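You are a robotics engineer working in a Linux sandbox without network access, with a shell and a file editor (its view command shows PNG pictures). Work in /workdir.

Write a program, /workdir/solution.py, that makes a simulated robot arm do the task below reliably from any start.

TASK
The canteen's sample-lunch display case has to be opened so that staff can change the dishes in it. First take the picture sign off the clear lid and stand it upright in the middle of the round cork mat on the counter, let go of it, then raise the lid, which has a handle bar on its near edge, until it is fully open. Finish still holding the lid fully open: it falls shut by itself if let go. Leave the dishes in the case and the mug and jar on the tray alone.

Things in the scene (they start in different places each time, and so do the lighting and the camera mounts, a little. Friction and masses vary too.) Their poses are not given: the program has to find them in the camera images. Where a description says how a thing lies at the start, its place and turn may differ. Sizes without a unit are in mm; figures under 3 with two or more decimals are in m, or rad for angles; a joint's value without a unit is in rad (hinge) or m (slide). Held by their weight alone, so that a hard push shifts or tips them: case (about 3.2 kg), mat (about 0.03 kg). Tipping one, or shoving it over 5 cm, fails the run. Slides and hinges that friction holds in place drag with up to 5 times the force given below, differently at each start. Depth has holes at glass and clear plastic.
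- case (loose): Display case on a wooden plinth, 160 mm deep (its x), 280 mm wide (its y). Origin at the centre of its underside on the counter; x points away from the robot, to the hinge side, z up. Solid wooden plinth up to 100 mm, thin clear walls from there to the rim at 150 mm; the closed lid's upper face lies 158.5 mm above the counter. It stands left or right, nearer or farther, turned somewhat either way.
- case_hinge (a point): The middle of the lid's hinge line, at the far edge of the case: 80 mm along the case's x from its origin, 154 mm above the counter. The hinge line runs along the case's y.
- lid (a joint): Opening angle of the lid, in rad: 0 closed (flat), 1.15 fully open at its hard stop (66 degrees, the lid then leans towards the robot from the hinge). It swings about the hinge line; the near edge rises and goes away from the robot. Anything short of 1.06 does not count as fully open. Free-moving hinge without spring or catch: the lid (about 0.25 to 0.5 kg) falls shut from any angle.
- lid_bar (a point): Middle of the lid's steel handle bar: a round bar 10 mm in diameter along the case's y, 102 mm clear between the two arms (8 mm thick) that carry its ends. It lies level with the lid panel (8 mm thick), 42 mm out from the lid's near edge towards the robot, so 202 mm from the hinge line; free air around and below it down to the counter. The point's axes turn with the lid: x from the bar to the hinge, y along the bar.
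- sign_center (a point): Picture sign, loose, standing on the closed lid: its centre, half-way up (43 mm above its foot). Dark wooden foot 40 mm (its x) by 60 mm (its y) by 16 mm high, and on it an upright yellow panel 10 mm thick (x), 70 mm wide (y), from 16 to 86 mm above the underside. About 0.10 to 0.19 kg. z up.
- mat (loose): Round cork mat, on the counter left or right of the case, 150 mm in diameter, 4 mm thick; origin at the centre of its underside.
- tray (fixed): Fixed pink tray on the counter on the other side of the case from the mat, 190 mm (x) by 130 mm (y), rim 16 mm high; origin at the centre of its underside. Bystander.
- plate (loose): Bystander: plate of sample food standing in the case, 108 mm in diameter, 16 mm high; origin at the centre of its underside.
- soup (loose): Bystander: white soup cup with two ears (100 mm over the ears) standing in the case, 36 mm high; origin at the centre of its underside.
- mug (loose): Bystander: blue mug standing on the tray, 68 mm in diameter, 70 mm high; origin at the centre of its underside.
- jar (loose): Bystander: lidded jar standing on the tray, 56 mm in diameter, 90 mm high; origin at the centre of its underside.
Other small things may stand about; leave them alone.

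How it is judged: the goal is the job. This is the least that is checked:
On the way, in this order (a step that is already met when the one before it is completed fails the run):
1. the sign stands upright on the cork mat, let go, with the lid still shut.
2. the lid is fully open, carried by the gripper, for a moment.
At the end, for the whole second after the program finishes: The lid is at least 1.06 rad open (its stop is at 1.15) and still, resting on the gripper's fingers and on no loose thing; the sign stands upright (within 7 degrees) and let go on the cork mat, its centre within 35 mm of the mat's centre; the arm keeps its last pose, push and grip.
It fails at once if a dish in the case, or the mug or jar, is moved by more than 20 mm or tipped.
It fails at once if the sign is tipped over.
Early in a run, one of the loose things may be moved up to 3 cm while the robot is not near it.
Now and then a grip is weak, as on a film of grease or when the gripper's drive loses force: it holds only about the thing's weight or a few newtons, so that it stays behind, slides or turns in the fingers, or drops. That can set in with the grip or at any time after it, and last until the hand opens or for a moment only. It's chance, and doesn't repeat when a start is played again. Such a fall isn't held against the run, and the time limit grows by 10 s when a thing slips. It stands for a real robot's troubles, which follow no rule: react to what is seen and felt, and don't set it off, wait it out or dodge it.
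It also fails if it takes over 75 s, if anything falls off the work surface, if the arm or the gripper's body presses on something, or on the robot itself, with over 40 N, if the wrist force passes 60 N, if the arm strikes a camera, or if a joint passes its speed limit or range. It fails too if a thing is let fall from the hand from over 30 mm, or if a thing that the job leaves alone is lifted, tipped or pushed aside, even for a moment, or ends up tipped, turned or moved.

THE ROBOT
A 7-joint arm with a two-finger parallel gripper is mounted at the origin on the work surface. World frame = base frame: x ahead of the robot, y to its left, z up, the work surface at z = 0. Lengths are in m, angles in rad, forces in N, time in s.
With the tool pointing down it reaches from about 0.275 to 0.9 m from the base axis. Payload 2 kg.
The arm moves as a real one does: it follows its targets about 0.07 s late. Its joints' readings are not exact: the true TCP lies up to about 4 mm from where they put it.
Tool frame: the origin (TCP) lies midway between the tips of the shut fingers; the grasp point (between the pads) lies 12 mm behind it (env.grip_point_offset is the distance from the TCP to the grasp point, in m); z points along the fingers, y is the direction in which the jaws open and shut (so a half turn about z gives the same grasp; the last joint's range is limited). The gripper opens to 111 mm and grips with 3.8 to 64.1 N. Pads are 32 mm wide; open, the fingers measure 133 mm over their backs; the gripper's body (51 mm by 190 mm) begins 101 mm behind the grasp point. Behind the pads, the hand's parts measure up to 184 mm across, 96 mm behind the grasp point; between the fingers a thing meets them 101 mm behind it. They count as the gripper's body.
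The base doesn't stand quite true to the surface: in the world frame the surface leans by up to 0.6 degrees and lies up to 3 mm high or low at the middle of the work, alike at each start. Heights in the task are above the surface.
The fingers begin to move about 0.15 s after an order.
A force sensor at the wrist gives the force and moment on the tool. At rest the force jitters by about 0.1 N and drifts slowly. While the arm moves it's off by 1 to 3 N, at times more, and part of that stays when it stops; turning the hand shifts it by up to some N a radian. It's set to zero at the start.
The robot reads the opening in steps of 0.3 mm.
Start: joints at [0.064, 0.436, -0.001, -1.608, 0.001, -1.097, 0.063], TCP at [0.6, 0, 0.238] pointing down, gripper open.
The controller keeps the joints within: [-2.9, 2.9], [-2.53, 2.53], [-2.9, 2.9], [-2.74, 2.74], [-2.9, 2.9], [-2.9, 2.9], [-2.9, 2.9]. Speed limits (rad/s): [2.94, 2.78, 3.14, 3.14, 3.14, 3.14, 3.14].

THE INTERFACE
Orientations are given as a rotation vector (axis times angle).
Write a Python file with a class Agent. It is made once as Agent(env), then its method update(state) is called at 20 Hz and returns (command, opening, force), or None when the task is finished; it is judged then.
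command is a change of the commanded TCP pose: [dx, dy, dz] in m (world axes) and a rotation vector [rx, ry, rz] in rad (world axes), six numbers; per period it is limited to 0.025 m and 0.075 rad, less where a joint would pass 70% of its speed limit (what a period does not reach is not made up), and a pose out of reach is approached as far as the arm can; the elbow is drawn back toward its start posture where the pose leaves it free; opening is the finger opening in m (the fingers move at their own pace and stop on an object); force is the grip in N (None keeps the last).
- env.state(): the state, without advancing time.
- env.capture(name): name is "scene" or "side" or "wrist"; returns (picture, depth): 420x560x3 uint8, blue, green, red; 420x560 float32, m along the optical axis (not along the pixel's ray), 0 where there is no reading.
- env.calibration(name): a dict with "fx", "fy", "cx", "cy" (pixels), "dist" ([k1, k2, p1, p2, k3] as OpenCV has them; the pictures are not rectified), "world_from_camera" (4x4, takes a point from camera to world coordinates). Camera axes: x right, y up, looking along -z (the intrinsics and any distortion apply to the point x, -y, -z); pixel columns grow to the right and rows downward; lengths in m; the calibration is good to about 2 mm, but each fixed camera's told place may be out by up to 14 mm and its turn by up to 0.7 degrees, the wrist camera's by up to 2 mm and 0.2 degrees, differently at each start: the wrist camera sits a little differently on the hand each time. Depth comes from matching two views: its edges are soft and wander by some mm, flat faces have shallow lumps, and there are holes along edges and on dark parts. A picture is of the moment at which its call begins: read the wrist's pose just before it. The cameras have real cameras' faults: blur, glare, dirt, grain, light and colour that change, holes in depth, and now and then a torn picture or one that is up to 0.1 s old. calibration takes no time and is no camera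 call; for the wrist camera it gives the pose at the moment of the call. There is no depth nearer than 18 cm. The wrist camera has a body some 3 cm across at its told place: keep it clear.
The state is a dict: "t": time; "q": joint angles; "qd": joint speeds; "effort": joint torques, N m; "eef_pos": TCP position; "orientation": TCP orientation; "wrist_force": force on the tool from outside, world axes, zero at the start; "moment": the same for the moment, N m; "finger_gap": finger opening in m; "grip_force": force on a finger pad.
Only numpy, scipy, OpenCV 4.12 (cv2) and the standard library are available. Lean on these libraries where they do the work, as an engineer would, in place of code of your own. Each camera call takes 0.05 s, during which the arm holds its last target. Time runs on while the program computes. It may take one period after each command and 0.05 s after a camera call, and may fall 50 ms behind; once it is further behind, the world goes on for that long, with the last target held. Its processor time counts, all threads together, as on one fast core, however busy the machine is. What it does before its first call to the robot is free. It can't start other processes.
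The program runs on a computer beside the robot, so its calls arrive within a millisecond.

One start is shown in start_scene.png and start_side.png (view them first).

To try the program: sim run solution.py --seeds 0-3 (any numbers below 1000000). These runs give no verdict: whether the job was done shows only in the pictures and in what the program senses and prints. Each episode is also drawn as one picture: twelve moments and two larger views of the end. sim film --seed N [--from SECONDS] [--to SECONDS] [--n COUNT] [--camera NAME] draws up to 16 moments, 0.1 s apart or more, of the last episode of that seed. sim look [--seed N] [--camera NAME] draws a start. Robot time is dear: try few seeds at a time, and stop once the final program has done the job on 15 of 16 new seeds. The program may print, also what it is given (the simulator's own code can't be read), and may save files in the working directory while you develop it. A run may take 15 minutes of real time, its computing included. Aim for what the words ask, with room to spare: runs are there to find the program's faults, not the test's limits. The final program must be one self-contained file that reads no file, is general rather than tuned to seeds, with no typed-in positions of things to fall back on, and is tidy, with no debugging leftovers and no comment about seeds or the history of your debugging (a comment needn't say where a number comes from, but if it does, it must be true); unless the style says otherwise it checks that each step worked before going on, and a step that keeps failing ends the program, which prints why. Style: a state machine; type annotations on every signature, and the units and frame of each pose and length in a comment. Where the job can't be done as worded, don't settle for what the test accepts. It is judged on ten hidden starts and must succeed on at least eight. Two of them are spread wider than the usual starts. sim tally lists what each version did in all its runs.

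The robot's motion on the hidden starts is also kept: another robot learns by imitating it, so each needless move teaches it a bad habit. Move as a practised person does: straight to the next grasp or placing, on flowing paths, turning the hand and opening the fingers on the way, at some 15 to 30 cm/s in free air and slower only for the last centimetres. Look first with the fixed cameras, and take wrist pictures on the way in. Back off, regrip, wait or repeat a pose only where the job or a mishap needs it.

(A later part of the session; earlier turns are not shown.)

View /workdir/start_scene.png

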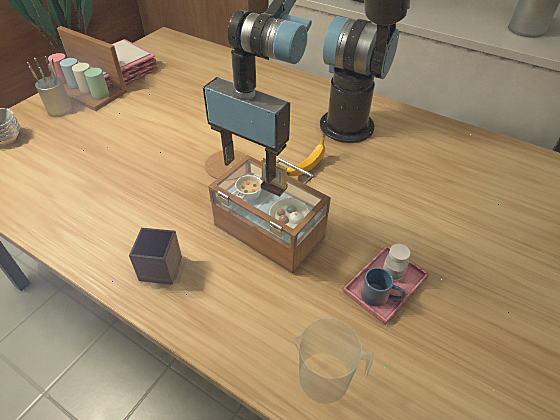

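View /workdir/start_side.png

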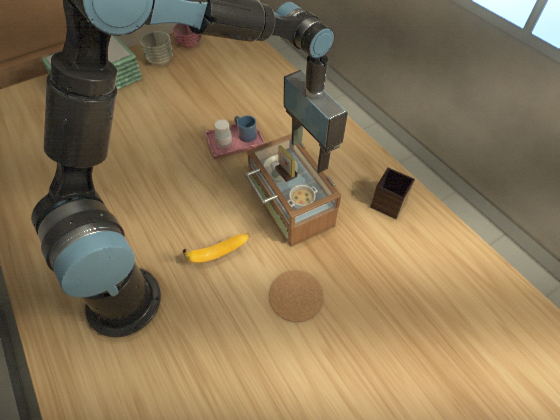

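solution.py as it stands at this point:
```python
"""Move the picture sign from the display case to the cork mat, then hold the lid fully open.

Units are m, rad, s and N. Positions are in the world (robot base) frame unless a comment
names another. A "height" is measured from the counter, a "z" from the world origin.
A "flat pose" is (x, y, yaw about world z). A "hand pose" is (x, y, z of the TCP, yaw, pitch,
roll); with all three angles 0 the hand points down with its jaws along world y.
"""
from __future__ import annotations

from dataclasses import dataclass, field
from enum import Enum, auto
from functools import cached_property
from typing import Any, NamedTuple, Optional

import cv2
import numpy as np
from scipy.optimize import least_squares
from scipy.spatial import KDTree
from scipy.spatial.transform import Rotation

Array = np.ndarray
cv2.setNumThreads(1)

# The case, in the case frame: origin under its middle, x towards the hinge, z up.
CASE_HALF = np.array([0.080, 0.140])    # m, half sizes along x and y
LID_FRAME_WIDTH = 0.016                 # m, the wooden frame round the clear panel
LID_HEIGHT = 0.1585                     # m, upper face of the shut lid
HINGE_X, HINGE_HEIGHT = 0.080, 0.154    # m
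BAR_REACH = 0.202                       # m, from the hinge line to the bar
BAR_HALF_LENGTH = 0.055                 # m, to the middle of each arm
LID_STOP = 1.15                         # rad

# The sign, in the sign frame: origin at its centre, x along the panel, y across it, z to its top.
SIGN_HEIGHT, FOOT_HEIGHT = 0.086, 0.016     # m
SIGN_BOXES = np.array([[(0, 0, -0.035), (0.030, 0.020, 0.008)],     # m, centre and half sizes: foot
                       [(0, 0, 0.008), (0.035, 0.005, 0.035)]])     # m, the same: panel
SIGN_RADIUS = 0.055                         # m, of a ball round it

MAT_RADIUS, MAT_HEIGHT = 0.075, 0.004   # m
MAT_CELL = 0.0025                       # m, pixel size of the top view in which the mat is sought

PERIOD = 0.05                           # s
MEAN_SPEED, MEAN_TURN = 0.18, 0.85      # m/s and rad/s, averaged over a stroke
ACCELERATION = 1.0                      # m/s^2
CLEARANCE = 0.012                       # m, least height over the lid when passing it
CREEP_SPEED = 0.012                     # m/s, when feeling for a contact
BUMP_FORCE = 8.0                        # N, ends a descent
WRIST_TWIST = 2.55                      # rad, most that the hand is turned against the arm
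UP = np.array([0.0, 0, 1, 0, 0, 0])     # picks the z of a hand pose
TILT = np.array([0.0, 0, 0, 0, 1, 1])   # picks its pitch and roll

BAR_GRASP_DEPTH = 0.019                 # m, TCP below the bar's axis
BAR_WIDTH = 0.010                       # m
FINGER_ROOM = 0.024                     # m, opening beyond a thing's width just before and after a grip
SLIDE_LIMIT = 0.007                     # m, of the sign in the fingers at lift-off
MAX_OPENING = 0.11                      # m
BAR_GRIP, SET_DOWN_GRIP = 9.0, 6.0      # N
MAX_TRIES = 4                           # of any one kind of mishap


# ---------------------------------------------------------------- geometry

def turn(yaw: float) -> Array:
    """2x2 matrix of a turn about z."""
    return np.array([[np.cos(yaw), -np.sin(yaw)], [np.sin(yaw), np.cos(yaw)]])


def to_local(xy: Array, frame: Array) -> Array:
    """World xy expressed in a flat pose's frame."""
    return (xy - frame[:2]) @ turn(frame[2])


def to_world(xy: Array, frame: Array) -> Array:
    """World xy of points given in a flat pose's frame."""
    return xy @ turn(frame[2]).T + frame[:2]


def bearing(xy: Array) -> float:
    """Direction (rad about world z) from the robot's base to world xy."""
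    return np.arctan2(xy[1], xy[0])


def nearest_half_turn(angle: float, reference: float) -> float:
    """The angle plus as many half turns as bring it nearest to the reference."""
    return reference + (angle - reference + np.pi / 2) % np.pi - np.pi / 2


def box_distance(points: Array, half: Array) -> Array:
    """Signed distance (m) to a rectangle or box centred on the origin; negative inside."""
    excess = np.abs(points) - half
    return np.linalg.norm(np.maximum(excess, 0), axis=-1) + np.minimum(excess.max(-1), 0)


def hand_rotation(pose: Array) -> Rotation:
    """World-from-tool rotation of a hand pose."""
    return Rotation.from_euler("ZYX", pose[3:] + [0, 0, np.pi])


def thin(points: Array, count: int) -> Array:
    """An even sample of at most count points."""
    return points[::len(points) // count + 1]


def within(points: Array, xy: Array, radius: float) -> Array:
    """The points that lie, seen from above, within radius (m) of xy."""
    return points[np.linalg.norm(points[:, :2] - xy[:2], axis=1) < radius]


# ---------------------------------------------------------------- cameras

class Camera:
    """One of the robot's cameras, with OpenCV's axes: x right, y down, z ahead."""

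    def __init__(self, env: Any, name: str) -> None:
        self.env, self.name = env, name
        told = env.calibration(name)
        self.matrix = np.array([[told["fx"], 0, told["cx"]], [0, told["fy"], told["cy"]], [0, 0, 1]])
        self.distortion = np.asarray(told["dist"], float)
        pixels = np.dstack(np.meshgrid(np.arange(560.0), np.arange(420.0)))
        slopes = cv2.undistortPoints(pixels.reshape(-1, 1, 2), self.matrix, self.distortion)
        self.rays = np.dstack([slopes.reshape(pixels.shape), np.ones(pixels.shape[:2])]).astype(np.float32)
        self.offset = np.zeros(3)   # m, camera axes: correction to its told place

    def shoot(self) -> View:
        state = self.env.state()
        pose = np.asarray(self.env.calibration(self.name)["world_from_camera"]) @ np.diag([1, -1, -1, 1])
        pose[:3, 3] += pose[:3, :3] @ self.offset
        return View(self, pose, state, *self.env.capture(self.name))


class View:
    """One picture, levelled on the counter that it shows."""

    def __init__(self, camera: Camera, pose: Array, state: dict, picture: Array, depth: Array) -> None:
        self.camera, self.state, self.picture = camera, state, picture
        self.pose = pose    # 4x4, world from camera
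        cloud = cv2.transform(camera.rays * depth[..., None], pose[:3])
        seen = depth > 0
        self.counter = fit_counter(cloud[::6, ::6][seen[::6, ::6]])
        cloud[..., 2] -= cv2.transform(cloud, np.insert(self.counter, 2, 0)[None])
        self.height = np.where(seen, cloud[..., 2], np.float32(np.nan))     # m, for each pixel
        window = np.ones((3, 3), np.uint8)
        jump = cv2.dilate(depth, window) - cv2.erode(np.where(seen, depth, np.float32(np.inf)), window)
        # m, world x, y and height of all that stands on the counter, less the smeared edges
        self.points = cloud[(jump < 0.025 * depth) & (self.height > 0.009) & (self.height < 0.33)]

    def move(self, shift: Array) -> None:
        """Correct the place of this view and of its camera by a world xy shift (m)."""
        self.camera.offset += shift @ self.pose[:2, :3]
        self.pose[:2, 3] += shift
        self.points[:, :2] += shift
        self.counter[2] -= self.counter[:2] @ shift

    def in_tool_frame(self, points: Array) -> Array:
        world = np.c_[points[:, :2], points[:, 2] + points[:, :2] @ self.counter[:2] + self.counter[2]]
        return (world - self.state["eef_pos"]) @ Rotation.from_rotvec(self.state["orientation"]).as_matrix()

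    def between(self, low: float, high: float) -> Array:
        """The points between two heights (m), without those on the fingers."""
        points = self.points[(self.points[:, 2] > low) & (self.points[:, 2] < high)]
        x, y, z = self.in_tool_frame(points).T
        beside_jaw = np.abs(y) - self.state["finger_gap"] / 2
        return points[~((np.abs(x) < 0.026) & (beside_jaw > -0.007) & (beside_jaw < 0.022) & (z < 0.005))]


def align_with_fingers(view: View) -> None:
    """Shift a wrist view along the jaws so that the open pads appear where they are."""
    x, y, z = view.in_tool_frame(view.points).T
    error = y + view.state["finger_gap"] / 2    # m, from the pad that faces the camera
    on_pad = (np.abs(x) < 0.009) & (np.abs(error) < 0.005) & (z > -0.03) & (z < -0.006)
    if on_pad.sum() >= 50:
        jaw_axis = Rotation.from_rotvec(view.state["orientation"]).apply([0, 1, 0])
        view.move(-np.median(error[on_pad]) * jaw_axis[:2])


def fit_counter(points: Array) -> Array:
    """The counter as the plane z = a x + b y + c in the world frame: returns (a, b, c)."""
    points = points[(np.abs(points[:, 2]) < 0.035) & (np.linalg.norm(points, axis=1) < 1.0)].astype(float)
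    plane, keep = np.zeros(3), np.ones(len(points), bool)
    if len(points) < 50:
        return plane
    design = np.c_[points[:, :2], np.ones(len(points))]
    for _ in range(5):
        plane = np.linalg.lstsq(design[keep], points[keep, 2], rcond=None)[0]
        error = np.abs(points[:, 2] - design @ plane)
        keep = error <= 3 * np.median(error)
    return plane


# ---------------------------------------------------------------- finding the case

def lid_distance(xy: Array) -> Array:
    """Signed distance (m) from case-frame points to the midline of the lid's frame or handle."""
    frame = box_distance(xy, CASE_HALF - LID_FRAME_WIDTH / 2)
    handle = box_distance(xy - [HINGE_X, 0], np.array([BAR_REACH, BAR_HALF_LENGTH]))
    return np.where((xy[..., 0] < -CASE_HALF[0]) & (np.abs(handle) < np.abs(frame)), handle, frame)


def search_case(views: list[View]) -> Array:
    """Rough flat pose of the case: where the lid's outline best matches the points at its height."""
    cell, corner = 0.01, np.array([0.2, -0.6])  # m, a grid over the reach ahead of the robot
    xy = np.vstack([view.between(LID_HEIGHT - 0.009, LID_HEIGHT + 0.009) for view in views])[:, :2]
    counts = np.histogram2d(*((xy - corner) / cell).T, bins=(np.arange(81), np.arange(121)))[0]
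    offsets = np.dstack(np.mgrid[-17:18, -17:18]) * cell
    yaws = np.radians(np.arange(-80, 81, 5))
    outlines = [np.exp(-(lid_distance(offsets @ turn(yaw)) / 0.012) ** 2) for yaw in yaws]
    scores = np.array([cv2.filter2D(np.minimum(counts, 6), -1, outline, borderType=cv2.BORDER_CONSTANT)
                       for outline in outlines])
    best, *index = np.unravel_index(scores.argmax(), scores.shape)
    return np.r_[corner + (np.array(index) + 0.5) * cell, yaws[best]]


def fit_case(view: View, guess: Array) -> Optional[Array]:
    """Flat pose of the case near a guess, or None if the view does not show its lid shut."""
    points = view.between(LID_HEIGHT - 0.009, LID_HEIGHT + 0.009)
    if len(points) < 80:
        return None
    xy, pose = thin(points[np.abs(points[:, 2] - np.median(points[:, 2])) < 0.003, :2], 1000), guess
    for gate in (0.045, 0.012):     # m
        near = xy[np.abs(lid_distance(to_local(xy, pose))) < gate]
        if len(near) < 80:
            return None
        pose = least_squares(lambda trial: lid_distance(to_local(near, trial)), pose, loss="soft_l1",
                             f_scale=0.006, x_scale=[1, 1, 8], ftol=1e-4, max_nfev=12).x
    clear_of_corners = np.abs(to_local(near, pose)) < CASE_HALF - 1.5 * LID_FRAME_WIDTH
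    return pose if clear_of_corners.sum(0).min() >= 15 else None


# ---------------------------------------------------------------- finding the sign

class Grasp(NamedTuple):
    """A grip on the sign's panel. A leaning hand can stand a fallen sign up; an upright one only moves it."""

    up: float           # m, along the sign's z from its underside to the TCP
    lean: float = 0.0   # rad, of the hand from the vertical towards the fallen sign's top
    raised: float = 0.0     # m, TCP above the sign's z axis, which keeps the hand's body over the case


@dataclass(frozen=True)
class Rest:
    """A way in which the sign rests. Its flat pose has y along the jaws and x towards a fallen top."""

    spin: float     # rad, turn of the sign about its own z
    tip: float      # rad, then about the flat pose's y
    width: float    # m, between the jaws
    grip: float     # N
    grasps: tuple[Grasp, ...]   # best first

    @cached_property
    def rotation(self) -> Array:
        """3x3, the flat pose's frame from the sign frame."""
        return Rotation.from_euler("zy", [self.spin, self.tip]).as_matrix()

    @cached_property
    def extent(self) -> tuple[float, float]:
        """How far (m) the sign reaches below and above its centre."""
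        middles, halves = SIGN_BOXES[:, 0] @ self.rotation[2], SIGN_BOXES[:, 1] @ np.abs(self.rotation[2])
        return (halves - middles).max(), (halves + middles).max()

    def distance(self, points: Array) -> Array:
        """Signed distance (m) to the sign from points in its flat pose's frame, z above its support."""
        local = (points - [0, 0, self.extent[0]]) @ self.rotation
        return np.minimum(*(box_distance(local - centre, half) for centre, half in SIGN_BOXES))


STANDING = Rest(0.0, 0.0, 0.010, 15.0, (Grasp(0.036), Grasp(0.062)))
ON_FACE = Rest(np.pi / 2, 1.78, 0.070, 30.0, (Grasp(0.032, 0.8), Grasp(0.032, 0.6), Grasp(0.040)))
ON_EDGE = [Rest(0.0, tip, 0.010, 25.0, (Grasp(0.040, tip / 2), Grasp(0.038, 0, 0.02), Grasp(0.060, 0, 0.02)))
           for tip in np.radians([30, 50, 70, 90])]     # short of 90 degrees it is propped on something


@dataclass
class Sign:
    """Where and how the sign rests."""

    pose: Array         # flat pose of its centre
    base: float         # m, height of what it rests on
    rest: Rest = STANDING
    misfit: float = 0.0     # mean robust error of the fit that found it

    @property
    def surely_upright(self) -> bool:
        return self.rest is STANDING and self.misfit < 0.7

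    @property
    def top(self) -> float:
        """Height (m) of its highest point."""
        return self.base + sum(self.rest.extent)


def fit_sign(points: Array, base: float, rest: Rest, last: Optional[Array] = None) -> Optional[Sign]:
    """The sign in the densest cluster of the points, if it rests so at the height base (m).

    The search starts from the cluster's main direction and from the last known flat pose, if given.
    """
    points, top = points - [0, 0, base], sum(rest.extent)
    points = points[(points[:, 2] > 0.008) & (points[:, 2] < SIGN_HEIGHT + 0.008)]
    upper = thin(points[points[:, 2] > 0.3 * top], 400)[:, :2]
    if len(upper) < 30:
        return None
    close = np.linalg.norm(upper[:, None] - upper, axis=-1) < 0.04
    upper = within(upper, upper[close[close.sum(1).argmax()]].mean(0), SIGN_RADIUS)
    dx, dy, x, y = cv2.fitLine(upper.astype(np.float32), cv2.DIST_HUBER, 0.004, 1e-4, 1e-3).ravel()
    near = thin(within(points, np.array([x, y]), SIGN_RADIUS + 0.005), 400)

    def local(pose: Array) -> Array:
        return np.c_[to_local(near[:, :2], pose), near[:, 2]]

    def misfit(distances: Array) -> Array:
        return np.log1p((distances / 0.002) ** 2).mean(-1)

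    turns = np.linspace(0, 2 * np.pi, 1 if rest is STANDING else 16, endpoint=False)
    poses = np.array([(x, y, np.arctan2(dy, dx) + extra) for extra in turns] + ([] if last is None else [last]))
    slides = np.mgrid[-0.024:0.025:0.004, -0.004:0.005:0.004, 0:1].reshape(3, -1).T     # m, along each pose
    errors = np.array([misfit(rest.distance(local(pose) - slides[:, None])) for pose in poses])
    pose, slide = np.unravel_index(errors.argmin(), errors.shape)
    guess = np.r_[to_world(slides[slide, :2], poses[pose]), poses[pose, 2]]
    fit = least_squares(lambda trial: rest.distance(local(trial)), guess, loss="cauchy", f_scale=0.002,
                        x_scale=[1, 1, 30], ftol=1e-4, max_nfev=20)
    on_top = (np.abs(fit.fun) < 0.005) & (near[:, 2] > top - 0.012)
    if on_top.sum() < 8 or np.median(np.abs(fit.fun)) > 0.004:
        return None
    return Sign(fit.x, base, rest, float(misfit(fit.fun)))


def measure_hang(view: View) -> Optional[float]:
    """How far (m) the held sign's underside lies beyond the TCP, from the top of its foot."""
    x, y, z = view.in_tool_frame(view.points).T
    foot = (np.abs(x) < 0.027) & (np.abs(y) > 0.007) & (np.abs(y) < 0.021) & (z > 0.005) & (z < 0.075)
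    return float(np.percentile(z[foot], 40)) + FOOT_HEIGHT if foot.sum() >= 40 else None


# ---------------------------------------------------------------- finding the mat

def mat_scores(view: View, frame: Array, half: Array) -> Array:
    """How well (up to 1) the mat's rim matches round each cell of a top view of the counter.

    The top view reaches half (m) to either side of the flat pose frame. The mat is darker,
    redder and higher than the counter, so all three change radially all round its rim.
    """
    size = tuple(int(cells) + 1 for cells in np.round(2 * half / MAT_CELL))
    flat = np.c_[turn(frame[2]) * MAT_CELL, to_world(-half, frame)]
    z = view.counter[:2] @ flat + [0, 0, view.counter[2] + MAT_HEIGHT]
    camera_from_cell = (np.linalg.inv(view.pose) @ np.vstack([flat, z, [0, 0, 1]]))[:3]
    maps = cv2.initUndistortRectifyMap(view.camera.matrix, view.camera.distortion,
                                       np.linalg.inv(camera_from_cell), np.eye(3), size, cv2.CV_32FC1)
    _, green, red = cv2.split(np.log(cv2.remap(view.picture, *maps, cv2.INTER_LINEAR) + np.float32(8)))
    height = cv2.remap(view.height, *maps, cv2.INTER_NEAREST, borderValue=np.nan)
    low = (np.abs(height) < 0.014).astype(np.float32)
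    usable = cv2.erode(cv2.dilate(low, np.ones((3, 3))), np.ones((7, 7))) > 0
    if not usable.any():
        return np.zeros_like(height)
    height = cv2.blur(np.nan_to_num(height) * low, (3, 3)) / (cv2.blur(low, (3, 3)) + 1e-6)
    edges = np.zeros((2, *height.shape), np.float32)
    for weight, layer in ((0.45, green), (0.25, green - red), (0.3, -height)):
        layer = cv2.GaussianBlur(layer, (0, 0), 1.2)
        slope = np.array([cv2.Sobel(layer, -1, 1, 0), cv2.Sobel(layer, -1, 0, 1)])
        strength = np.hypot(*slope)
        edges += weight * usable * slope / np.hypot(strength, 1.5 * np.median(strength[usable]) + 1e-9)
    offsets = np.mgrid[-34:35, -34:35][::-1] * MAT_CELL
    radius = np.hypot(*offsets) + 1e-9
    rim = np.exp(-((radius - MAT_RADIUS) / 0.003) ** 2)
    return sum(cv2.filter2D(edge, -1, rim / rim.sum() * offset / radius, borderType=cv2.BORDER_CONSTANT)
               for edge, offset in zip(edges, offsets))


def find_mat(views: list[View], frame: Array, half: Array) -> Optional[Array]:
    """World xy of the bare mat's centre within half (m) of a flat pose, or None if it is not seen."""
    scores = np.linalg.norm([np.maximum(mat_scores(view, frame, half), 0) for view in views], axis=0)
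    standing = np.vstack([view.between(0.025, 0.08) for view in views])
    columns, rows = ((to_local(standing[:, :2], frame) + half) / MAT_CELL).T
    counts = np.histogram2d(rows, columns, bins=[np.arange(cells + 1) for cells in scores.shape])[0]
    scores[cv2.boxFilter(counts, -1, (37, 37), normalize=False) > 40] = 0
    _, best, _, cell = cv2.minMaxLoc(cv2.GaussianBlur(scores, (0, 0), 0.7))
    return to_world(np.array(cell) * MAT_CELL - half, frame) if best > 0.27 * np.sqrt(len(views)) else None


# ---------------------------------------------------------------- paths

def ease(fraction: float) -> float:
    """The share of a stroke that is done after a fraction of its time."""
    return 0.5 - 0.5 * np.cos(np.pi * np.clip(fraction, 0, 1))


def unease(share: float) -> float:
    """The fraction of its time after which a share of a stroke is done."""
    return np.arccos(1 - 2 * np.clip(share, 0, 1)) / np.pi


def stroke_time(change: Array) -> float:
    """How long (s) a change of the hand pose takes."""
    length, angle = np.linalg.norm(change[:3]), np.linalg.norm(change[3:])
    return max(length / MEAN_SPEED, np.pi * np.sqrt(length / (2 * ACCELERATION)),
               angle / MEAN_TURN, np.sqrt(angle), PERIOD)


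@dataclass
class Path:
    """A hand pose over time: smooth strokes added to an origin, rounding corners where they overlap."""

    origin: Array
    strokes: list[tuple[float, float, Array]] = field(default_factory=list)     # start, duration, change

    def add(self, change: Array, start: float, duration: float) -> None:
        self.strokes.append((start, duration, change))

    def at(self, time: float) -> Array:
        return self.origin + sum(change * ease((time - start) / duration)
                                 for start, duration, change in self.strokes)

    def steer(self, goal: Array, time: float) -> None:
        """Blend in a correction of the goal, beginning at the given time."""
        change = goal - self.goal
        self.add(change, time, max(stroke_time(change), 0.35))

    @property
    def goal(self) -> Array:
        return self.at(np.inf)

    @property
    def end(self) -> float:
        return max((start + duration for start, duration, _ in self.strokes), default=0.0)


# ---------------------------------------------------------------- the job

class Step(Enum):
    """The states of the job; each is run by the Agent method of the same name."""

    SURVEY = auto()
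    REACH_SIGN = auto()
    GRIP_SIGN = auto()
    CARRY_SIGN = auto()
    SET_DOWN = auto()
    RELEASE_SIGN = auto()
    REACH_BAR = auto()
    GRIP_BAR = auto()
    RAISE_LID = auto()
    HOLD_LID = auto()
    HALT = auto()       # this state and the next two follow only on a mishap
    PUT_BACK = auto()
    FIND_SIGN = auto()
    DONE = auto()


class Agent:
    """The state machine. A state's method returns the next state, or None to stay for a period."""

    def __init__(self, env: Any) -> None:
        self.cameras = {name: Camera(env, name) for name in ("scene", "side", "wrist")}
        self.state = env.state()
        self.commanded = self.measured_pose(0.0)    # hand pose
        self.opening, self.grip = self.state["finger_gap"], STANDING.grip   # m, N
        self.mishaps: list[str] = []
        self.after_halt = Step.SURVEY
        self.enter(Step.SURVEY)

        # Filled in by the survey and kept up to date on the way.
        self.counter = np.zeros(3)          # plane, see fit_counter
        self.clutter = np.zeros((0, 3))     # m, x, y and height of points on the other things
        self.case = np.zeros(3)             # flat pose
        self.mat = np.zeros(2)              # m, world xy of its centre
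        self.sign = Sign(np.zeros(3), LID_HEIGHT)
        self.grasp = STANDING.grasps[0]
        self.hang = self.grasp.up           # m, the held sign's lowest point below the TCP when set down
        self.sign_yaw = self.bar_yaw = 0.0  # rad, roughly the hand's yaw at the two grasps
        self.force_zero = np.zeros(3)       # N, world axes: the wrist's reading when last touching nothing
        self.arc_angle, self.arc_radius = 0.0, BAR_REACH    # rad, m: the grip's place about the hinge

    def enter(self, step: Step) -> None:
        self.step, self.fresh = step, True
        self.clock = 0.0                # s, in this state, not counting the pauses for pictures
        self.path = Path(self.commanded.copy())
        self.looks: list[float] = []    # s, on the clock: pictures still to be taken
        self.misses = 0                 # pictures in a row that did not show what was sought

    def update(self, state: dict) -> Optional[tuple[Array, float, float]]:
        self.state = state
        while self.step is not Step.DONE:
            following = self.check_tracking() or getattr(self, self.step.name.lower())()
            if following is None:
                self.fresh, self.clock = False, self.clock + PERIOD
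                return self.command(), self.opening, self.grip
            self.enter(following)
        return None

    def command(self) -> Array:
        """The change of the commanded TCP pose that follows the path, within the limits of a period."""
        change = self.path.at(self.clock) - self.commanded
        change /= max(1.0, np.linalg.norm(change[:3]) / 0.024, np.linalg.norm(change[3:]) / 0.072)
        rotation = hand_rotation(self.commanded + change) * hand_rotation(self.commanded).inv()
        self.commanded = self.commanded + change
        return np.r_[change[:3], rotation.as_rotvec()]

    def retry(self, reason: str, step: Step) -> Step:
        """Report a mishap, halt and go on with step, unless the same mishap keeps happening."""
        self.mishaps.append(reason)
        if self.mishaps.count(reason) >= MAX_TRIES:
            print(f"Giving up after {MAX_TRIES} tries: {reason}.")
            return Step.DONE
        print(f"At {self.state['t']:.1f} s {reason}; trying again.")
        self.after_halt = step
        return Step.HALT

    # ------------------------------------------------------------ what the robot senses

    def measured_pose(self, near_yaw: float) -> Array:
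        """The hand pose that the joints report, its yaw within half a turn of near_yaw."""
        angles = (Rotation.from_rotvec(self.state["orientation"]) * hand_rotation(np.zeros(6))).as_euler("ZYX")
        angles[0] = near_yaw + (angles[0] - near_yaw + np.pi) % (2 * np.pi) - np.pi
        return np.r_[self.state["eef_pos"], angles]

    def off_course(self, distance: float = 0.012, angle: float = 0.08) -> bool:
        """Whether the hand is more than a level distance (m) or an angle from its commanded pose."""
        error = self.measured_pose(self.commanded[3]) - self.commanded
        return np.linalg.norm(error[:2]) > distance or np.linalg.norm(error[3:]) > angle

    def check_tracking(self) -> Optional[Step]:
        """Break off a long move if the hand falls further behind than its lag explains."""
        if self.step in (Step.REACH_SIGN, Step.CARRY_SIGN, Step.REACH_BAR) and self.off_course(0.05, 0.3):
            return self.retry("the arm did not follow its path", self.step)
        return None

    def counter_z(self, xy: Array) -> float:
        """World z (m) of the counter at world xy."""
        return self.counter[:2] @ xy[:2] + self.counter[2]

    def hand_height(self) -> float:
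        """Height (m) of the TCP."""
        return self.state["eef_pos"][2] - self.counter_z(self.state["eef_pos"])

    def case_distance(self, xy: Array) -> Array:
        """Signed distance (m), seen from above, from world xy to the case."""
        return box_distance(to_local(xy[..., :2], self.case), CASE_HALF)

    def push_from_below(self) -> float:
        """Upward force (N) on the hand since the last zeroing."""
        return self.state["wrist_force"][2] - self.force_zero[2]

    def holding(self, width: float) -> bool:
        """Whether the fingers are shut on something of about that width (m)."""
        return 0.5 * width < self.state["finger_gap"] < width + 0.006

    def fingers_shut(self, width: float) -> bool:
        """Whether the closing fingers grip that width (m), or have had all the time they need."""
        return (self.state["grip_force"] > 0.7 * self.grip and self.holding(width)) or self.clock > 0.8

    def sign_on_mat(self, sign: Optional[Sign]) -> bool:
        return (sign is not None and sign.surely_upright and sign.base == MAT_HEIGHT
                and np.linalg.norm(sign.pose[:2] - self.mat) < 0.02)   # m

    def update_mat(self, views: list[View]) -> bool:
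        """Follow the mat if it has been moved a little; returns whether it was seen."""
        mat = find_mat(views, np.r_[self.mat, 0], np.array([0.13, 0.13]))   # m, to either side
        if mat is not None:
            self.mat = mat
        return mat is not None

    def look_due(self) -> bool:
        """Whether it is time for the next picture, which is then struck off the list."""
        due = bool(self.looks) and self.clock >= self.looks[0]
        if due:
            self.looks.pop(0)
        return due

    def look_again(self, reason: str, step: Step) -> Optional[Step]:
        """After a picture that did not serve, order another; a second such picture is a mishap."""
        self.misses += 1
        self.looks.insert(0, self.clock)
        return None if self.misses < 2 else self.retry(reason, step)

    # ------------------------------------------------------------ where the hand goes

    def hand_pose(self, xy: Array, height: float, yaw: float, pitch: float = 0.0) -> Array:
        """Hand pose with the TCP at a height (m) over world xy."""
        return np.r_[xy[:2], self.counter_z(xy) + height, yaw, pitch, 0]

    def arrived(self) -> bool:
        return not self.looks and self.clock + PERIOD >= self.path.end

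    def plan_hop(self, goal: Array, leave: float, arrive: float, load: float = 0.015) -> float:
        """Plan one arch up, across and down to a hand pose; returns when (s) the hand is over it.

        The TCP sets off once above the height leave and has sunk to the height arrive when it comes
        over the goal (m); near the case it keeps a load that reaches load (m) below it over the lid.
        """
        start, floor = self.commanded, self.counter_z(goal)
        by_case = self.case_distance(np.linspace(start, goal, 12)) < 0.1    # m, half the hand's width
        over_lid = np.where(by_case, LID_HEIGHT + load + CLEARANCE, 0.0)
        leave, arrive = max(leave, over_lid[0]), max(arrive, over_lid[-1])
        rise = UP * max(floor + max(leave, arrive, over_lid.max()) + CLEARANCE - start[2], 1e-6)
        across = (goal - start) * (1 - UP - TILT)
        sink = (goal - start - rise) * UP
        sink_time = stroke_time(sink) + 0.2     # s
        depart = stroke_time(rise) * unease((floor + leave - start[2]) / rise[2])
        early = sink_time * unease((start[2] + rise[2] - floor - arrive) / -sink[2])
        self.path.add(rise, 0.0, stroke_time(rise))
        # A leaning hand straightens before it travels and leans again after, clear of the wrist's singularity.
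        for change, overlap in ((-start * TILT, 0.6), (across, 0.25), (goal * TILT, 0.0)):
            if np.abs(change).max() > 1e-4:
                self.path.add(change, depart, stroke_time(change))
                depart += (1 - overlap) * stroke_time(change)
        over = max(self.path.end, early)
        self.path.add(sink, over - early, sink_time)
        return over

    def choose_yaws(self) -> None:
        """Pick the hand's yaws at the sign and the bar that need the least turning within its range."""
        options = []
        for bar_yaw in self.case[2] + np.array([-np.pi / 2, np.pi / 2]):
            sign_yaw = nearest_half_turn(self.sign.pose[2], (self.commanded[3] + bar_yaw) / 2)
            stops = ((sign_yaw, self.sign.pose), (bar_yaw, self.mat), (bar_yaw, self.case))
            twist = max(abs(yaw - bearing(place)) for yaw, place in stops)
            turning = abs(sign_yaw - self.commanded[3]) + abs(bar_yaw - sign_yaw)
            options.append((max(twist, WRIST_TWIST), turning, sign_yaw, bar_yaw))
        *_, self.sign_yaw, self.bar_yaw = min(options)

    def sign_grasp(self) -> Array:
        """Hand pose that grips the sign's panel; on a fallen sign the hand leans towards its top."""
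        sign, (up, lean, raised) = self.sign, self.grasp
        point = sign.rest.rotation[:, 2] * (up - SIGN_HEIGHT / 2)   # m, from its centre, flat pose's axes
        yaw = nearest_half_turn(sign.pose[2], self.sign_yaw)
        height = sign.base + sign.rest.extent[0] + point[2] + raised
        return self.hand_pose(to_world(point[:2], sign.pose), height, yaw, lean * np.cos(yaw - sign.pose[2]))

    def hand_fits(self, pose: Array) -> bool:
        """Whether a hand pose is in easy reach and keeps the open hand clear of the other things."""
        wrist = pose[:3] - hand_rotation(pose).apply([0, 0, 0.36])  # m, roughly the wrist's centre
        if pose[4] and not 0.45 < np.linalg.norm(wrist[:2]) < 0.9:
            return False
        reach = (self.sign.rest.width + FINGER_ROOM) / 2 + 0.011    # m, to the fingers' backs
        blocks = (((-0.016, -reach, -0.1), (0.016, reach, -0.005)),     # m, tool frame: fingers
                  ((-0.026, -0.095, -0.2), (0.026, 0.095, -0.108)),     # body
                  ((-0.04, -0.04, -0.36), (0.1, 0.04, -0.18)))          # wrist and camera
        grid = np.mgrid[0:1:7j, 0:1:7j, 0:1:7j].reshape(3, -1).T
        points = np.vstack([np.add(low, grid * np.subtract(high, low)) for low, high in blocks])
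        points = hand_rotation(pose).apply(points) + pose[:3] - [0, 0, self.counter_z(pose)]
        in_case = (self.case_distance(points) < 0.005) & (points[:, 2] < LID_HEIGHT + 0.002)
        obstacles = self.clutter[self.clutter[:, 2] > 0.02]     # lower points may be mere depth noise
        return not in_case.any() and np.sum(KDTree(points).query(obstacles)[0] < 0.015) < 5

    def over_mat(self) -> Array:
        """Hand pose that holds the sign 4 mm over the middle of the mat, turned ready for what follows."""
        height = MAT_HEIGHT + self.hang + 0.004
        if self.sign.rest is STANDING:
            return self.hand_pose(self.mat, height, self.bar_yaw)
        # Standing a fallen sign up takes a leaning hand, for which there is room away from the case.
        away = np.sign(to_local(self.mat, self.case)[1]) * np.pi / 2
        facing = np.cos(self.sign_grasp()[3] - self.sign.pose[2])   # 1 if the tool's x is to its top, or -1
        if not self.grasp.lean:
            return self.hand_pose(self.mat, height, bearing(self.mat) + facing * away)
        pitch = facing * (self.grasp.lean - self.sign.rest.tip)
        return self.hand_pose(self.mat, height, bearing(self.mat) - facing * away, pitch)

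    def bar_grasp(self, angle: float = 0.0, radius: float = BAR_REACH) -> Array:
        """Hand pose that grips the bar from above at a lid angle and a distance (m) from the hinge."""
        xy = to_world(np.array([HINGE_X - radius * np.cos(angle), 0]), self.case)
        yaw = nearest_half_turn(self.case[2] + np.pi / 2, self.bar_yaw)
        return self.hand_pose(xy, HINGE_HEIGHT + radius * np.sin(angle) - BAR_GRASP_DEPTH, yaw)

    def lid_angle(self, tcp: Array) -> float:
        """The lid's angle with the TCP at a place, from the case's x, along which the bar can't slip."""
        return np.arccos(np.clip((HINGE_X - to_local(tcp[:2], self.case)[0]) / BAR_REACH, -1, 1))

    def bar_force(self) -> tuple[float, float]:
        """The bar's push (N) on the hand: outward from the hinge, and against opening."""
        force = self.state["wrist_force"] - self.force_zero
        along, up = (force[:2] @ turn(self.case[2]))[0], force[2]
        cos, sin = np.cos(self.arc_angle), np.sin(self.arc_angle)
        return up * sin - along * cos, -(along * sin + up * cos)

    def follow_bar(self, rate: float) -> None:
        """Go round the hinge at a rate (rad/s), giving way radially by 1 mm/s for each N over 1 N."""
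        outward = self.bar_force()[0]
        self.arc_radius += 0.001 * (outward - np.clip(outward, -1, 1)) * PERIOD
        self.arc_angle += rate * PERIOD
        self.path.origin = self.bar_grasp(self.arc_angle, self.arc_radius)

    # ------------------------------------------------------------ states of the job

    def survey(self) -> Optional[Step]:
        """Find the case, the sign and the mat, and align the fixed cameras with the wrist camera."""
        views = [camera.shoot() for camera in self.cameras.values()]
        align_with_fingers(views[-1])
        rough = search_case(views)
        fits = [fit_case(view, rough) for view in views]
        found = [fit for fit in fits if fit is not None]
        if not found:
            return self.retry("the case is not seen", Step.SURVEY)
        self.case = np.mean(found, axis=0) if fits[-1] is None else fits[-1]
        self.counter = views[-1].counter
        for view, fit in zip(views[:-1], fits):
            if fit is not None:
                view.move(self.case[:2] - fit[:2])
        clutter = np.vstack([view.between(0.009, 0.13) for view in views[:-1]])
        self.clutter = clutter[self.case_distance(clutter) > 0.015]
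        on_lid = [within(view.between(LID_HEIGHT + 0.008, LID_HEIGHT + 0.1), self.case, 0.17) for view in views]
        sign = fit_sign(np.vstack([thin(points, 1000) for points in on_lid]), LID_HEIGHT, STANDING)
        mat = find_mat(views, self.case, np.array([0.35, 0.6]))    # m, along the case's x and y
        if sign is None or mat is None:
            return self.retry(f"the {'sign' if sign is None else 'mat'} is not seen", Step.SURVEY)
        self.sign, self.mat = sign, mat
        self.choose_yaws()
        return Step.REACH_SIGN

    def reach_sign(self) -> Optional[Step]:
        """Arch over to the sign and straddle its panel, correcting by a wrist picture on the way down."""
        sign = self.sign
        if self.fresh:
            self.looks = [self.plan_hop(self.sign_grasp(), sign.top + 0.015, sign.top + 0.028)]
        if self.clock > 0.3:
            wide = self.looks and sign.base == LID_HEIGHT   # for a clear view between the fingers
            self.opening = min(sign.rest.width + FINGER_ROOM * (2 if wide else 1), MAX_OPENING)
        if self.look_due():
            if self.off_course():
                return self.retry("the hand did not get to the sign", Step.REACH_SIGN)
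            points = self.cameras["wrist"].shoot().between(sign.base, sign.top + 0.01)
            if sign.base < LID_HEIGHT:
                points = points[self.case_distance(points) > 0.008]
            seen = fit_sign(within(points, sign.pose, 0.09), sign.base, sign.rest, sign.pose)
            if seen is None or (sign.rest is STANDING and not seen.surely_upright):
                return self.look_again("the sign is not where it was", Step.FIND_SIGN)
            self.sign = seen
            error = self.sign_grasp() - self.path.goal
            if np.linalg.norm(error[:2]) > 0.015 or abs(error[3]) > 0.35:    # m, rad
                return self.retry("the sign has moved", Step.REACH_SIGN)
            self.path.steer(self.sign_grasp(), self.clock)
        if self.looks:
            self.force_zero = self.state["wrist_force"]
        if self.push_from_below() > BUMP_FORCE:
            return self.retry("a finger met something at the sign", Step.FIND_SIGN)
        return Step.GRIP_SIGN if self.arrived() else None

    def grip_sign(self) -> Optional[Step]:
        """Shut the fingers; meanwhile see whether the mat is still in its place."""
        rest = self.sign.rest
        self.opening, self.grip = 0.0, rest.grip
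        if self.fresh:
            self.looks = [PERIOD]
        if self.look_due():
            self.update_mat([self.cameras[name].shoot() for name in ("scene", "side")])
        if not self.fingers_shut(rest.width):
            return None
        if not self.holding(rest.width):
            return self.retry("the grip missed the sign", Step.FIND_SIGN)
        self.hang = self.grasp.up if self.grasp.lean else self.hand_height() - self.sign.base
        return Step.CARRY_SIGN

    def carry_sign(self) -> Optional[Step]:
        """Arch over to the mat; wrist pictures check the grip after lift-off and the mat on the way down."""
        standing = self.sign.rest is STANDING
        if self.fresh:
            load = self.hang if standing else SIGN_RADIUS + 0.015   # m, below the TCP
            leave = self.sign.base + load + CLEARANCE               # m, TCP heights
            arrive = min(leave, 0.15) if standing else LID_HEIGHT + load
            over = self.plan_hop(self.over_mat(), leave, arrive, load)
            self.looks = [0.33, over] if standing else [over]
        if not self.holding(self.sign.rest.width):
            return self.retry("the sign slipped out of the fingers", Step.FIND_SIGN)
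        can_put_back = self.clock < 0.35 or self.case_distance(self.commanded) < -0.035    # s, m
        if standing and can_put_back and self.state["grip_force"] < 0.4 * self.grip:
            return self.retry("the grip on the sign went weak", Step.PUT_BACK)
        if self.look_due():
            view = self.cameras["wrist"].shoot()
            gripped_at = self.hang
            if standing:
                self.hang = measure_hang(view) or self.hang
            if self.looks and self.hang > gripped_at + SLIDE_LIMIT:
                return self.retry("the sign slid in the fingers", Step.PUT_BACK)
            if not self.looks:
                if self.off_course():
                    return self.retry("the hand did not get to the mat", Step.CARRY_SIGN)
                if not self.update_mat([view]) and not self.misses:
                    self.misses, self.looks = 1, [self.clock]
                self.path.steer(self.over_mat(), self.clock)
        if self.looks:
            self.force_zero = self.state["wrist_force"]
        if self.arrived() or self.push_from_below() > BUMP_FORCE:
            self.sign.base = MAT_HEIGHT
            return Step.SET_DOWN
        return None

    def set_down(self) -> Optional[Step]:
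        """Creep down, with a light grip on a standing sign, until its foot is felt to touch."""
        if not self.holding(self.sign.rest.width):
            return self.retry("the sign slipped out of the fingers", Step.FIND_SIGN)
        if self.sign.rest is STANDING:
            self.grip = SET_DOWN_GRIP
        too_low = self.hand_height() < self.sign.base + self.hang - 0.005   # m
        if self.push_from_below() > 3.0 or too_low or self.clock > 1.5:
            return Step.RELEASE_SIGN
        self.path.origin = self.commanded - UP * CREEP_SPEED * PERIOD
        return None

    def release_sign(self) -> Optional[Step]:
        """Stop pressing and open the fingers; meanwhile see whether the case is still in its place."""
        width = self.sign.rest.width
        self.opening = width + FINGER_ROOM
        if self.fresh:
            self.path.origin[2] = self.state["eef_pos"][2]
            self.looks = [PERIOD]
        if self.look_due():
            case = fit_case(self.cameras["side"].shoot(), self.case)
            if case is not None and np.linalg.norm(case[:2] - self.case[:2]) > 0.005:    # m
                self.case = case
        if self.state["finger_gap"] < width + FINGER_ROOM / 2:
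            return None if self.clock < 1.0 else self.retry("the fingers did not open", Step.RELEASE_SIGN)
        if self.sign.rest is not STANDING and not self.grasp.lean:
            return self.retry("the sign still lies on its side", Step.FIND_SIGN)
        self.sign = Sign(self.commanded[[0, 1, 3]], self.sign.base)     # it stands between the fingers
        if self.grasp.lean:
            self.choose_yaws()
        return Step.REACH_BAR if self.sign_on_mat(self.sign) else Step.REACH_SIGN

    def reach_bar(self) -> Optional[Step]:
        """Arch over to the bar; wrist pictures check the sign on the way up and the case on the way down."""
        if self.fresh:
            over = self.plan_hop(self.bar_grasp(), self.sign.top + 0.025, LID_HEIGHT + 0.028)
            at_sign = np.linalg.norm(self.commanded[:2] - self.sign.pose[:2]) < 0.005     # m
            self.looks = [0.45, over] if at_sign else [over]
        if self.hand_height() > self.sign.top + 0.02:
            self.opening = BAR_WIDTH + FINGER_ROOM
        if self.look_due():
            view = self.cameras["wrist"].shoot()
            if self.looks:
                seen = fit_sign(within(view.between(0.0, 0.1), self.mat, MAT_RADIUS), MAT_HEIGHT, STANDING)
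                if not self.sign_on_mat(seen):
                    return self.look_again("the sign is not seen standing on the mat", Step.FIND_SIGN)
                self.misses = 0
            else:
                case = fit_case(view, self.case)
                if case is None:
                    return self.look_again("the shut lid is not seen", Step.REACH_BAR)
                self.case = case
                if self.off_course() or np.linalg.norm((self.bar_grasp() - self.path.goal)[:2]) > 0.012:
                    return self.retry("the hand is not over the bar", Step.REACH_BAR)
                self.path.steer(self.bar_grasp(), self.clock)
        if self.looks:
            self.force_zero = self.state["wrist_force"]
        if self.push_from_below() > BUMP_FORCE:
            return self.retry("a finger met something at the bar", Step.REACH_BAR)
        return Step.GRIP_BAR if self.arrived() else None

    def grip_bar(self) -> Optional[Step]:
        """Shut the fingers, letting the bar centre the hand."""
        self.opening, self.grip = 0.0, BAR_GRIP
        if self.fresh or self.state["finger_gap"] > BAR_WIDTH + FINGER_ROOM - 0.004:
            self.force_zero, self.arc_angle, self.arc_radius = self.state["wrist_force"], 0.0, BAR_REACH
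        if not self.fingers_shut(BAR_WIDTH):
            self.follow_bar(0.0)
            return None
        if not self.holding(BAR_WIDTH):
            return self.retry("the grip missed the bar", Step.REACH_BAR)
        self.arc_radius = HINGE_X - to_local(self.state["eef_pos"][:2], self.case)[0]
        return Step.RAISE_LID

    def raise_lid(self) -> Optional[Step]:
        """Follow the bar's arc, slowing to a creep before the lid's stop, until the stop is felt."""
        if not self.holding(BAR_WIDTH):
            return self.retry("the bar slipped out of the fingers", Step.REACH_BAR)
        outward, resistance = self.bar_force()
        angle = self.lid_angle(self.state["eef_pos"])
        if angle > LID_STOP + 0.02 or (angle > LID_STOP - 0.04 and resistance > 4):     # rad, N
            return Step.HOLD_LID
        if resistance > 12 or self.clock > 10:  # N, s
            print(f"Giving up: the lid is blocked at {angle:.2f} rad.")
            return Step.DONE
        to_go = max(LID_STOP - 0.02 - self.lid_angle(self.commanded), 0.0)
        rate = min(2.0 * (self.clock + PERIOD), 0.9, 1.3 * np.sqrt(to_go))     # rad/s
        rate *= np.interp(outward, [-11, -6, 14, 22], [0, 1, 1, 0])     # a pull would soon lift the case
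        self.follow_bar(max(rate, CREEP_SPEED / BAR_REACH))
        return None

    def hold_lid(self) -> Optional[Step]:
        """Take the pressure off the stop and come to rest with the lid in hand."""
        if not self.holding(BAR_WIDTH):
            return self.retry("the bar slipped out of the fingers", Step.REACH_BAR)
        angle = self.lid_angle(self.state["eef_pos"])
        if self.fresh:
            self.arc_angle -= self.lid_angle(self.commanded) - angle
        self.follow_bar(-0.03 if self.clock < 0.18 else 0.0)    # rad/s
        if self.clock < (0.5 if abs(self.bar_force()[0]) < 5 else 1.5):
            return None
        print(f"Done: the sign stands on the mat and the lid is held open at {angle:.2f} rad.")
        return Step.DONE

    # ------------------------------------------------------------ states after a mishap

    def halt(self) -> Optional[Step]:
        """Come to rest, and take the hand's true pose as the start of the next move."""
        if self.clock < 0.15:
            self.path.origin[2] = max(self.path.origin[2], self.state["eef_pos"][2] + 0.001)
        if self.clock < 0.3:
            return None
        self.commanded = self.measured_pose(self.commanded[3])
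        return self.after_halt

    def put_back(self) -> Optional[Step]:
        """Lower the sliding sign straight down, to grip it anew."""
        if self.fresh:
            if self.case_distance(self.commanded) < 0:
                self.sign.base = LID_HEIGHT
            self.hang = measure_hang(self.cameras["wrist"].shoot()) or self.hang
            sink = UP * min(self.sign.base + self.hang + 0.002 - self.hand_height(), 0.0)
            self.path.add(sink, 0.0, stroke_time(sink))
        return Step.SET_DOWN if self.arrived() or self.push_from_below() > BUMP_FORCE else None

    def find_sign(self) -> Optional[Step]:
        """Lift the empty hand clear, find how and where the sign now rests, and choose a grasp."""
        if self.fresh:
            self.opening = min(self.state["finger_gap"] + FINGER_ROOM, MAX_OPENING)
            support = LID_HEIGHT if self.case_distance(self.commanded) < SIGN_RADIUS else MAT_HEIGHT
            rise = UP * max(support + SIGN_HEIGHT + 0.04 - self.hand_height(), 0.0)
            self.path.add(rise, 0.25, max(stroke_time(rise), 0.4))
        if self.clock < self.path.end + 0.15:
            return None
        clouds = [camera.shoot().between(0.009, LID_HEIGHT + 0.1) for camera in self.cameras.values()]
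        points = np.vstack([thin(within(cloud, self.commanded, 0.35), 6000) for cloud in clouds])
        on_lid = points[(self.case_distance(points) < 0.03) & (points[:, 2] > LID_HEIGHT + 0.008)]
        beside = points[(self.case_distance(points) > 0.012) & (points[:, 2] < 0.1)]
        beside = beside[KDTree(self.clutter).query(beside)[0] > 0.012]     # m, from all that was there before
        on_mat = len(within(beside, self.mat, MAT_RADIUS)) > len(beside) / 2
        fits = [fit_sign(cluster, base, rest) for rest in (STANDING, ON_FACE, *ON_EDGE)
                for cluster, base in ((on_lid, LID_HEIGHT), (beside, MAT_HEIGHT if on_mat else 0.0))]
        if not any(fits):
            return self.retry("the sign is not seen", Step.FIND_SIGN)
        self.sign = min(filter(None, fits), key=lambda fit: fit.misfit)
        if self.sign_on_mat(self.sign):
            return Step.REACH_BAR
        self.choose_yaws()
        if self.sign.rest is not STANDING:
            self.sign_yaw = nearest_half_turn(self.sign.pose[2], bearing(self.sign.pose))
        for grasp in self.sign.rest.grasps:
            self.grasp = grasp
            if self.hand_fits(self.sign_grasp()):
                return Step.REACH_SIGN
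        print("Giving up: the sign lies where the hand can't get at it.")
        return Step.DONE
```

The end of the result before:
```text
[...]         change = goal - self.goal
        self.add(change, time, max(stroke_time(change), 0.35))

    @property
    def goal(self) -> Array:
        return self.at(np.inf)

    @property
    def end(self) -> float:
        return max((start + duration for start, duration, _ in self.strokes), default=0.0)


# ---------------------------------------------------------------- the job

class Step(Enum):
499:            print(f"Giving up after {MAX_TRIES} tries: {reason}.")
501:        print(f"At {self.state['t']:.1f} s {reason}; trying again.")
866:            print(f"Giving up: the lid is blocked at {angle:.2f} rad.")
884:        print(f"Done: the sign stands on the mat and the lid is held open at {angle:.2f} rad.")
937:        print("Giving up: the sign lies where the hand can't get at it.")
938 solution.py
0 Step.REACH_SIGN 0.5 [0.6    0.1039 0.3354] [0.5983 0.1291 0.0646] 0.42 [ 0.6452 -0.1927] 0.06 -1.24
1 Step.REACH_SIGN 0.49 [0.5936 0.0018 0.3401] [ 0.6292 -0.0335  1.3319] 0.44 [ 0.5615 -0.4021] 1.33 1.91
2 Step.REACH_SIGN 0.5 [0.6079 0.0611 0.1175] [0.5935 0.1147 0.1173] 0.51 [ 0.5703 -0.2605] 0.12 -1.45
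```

```bash
cd /workdir; python3 - <<'E'
s=open('solution.py').read()
def rep(a,b):
    global s
    assert s.count(a)==1,(s.count(a),a); s=s.replace(a,b)
rep('''    def in_tool_frame(self, points: Array) -> Array:
''','''    def in_tool_frame(self, points: Array) -> Array:
        """Points given as x, y and height, in the tool frame at the moment of the picture (m)."""
''')
rep('''        x, y, z = self.in_tool_frame(points).T
''','''        x, y, z = self.in_tool_frame(points).T  # m, tool frame
''')
s=s.replace('''    x, y, z = view.in_tool_frame(view.points).T
''','''    x, y, z = view.in_tool_frame(view.points).T     # m, tool frame
''')
rep('''    standing = np.vstack([view.between(0.025, 0.08) for view in views])
''','''    standing = np.vstack([view.between(0.025, 0.08) for view in views])     # m, rules out places in use
''')
rep('''    points, top = points - [0, 0, base], sum(rest.extent)
''','''    points, top = points - [0, 0, base], sum(rest.extent)   # m, z from here on is above the base
''')
rep('''    low = (np.abs(height) < 0.014).astype(np.float32)
''','''    low = (np.abs(height) < 0.014).astype(np.float32)   # m, the counter and the mat
''')
rep("# start, duration, change","# s, s, pose change")
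open('solution.py','w').write(s)
E
sim run solution.py --seeds 100-107
```

```text
seed 100: ran (14.01 s, 0.41 s of it while the program computed)
  peaks (forces smoothed over 0.04 s; joint_speed as a share of its limit): {'wrist_N': 11.96, 'joint_speed': 0.27}
  printed:
    Done: the sign stands on the mat and the lid is held open at 1.14 rad.
seed 101: ran (14.24 s, 0.44 s of it while the program computed)
  peaks (forces smoothed over 0.04 s; joint_speed as a share of its limit): {'wrist_N': 10.96, 'joint_speed': 0.47}
  printed:
    Done: the sign stands on the mat and the lid is held open at 1.14 rad.
seed 102: ran (14.32 s, 0.42 s of it while the program computed)
  peaks (forces smoothed over 0.04 s; joint_speed as a share of its limit): {'wrist_N': 12.14, 'joint_speed': 0.47}
  printed:
    Done: the sign stands on the mat and the lid is held open at 1.14 rad.
seed 103: ran (14.35 s, 0.45 s of it while the program computed)
  peaks (forces smoothed over 0.04 s; joint_speed as a share of its limit): {'wrist_N': 12.11, 'joint_speed': 0.52}
  printed:
    Done: the sign stands on the mat and the lid is held open at 1.14 rad.
seed 104: ran (13.22 s, 0.23 s of it while the program computed)
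  peaks (forces smoothed over 0.04 s; joint_speed as a share of its limit): {'wrist_N': 10.53, 'joint_speed': 0.19}
  printed:
    Done: the sign stands on the mat and the lid is held open at 1.14 rad.
seed 105: ran (13.57 s, 0.32 s of it while the program computed)
  peaks (forces smoothed over 0.04 s; joint_speed as a share of its limit): {'wrist_N': 10.64, 'joint_speed': 0.4}
  printed:
    Done: the sign stands on the mat and the lid is held open at 1.14 rad.
seed 106: ran (15.07 s, 0.42 s of it while the program computed)
  peaks (forces smoothed over 0.04 s; joint_speed as a share of its limit): {'wrist_N': 11.58, 'joint_speed': 0.35}
  printed:
    Done: the sign stands on the mat and the lid is held open at 1.14 rad.
seed 107: ran (13.28 s, 0.43 s of it while the program computed)
  peaks (forces smoothed over 0.04 s; joint_speed as a share of its limit): {'wrist_N': 9.38, 'joint_speed': 0.2}
  printed:
    Done: the sign stands on the mat and the lid is held open at 1.14 rad.
seed 100 drawn, picture: /workdir/pics/film_47_100.png
seed 101 drawn, picture: /workdir/pics/film_47_101.png
seed 102 drawn, picture: /workdir/pics/film_47_102.png
seed 103 drawn, picture: /workdir/pics/film_47_103.png
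seed 104 drawn, picture: /workdir/pics/film_47_104.png
seed 105 drawn, picture: /workdir/pics/film_47_105.png
seed 106 drawn, picture: /workdir/pics/film_47_106.png
seed 107 drawn, picture: /workdir/pics/film_47_107.png
8 run
```

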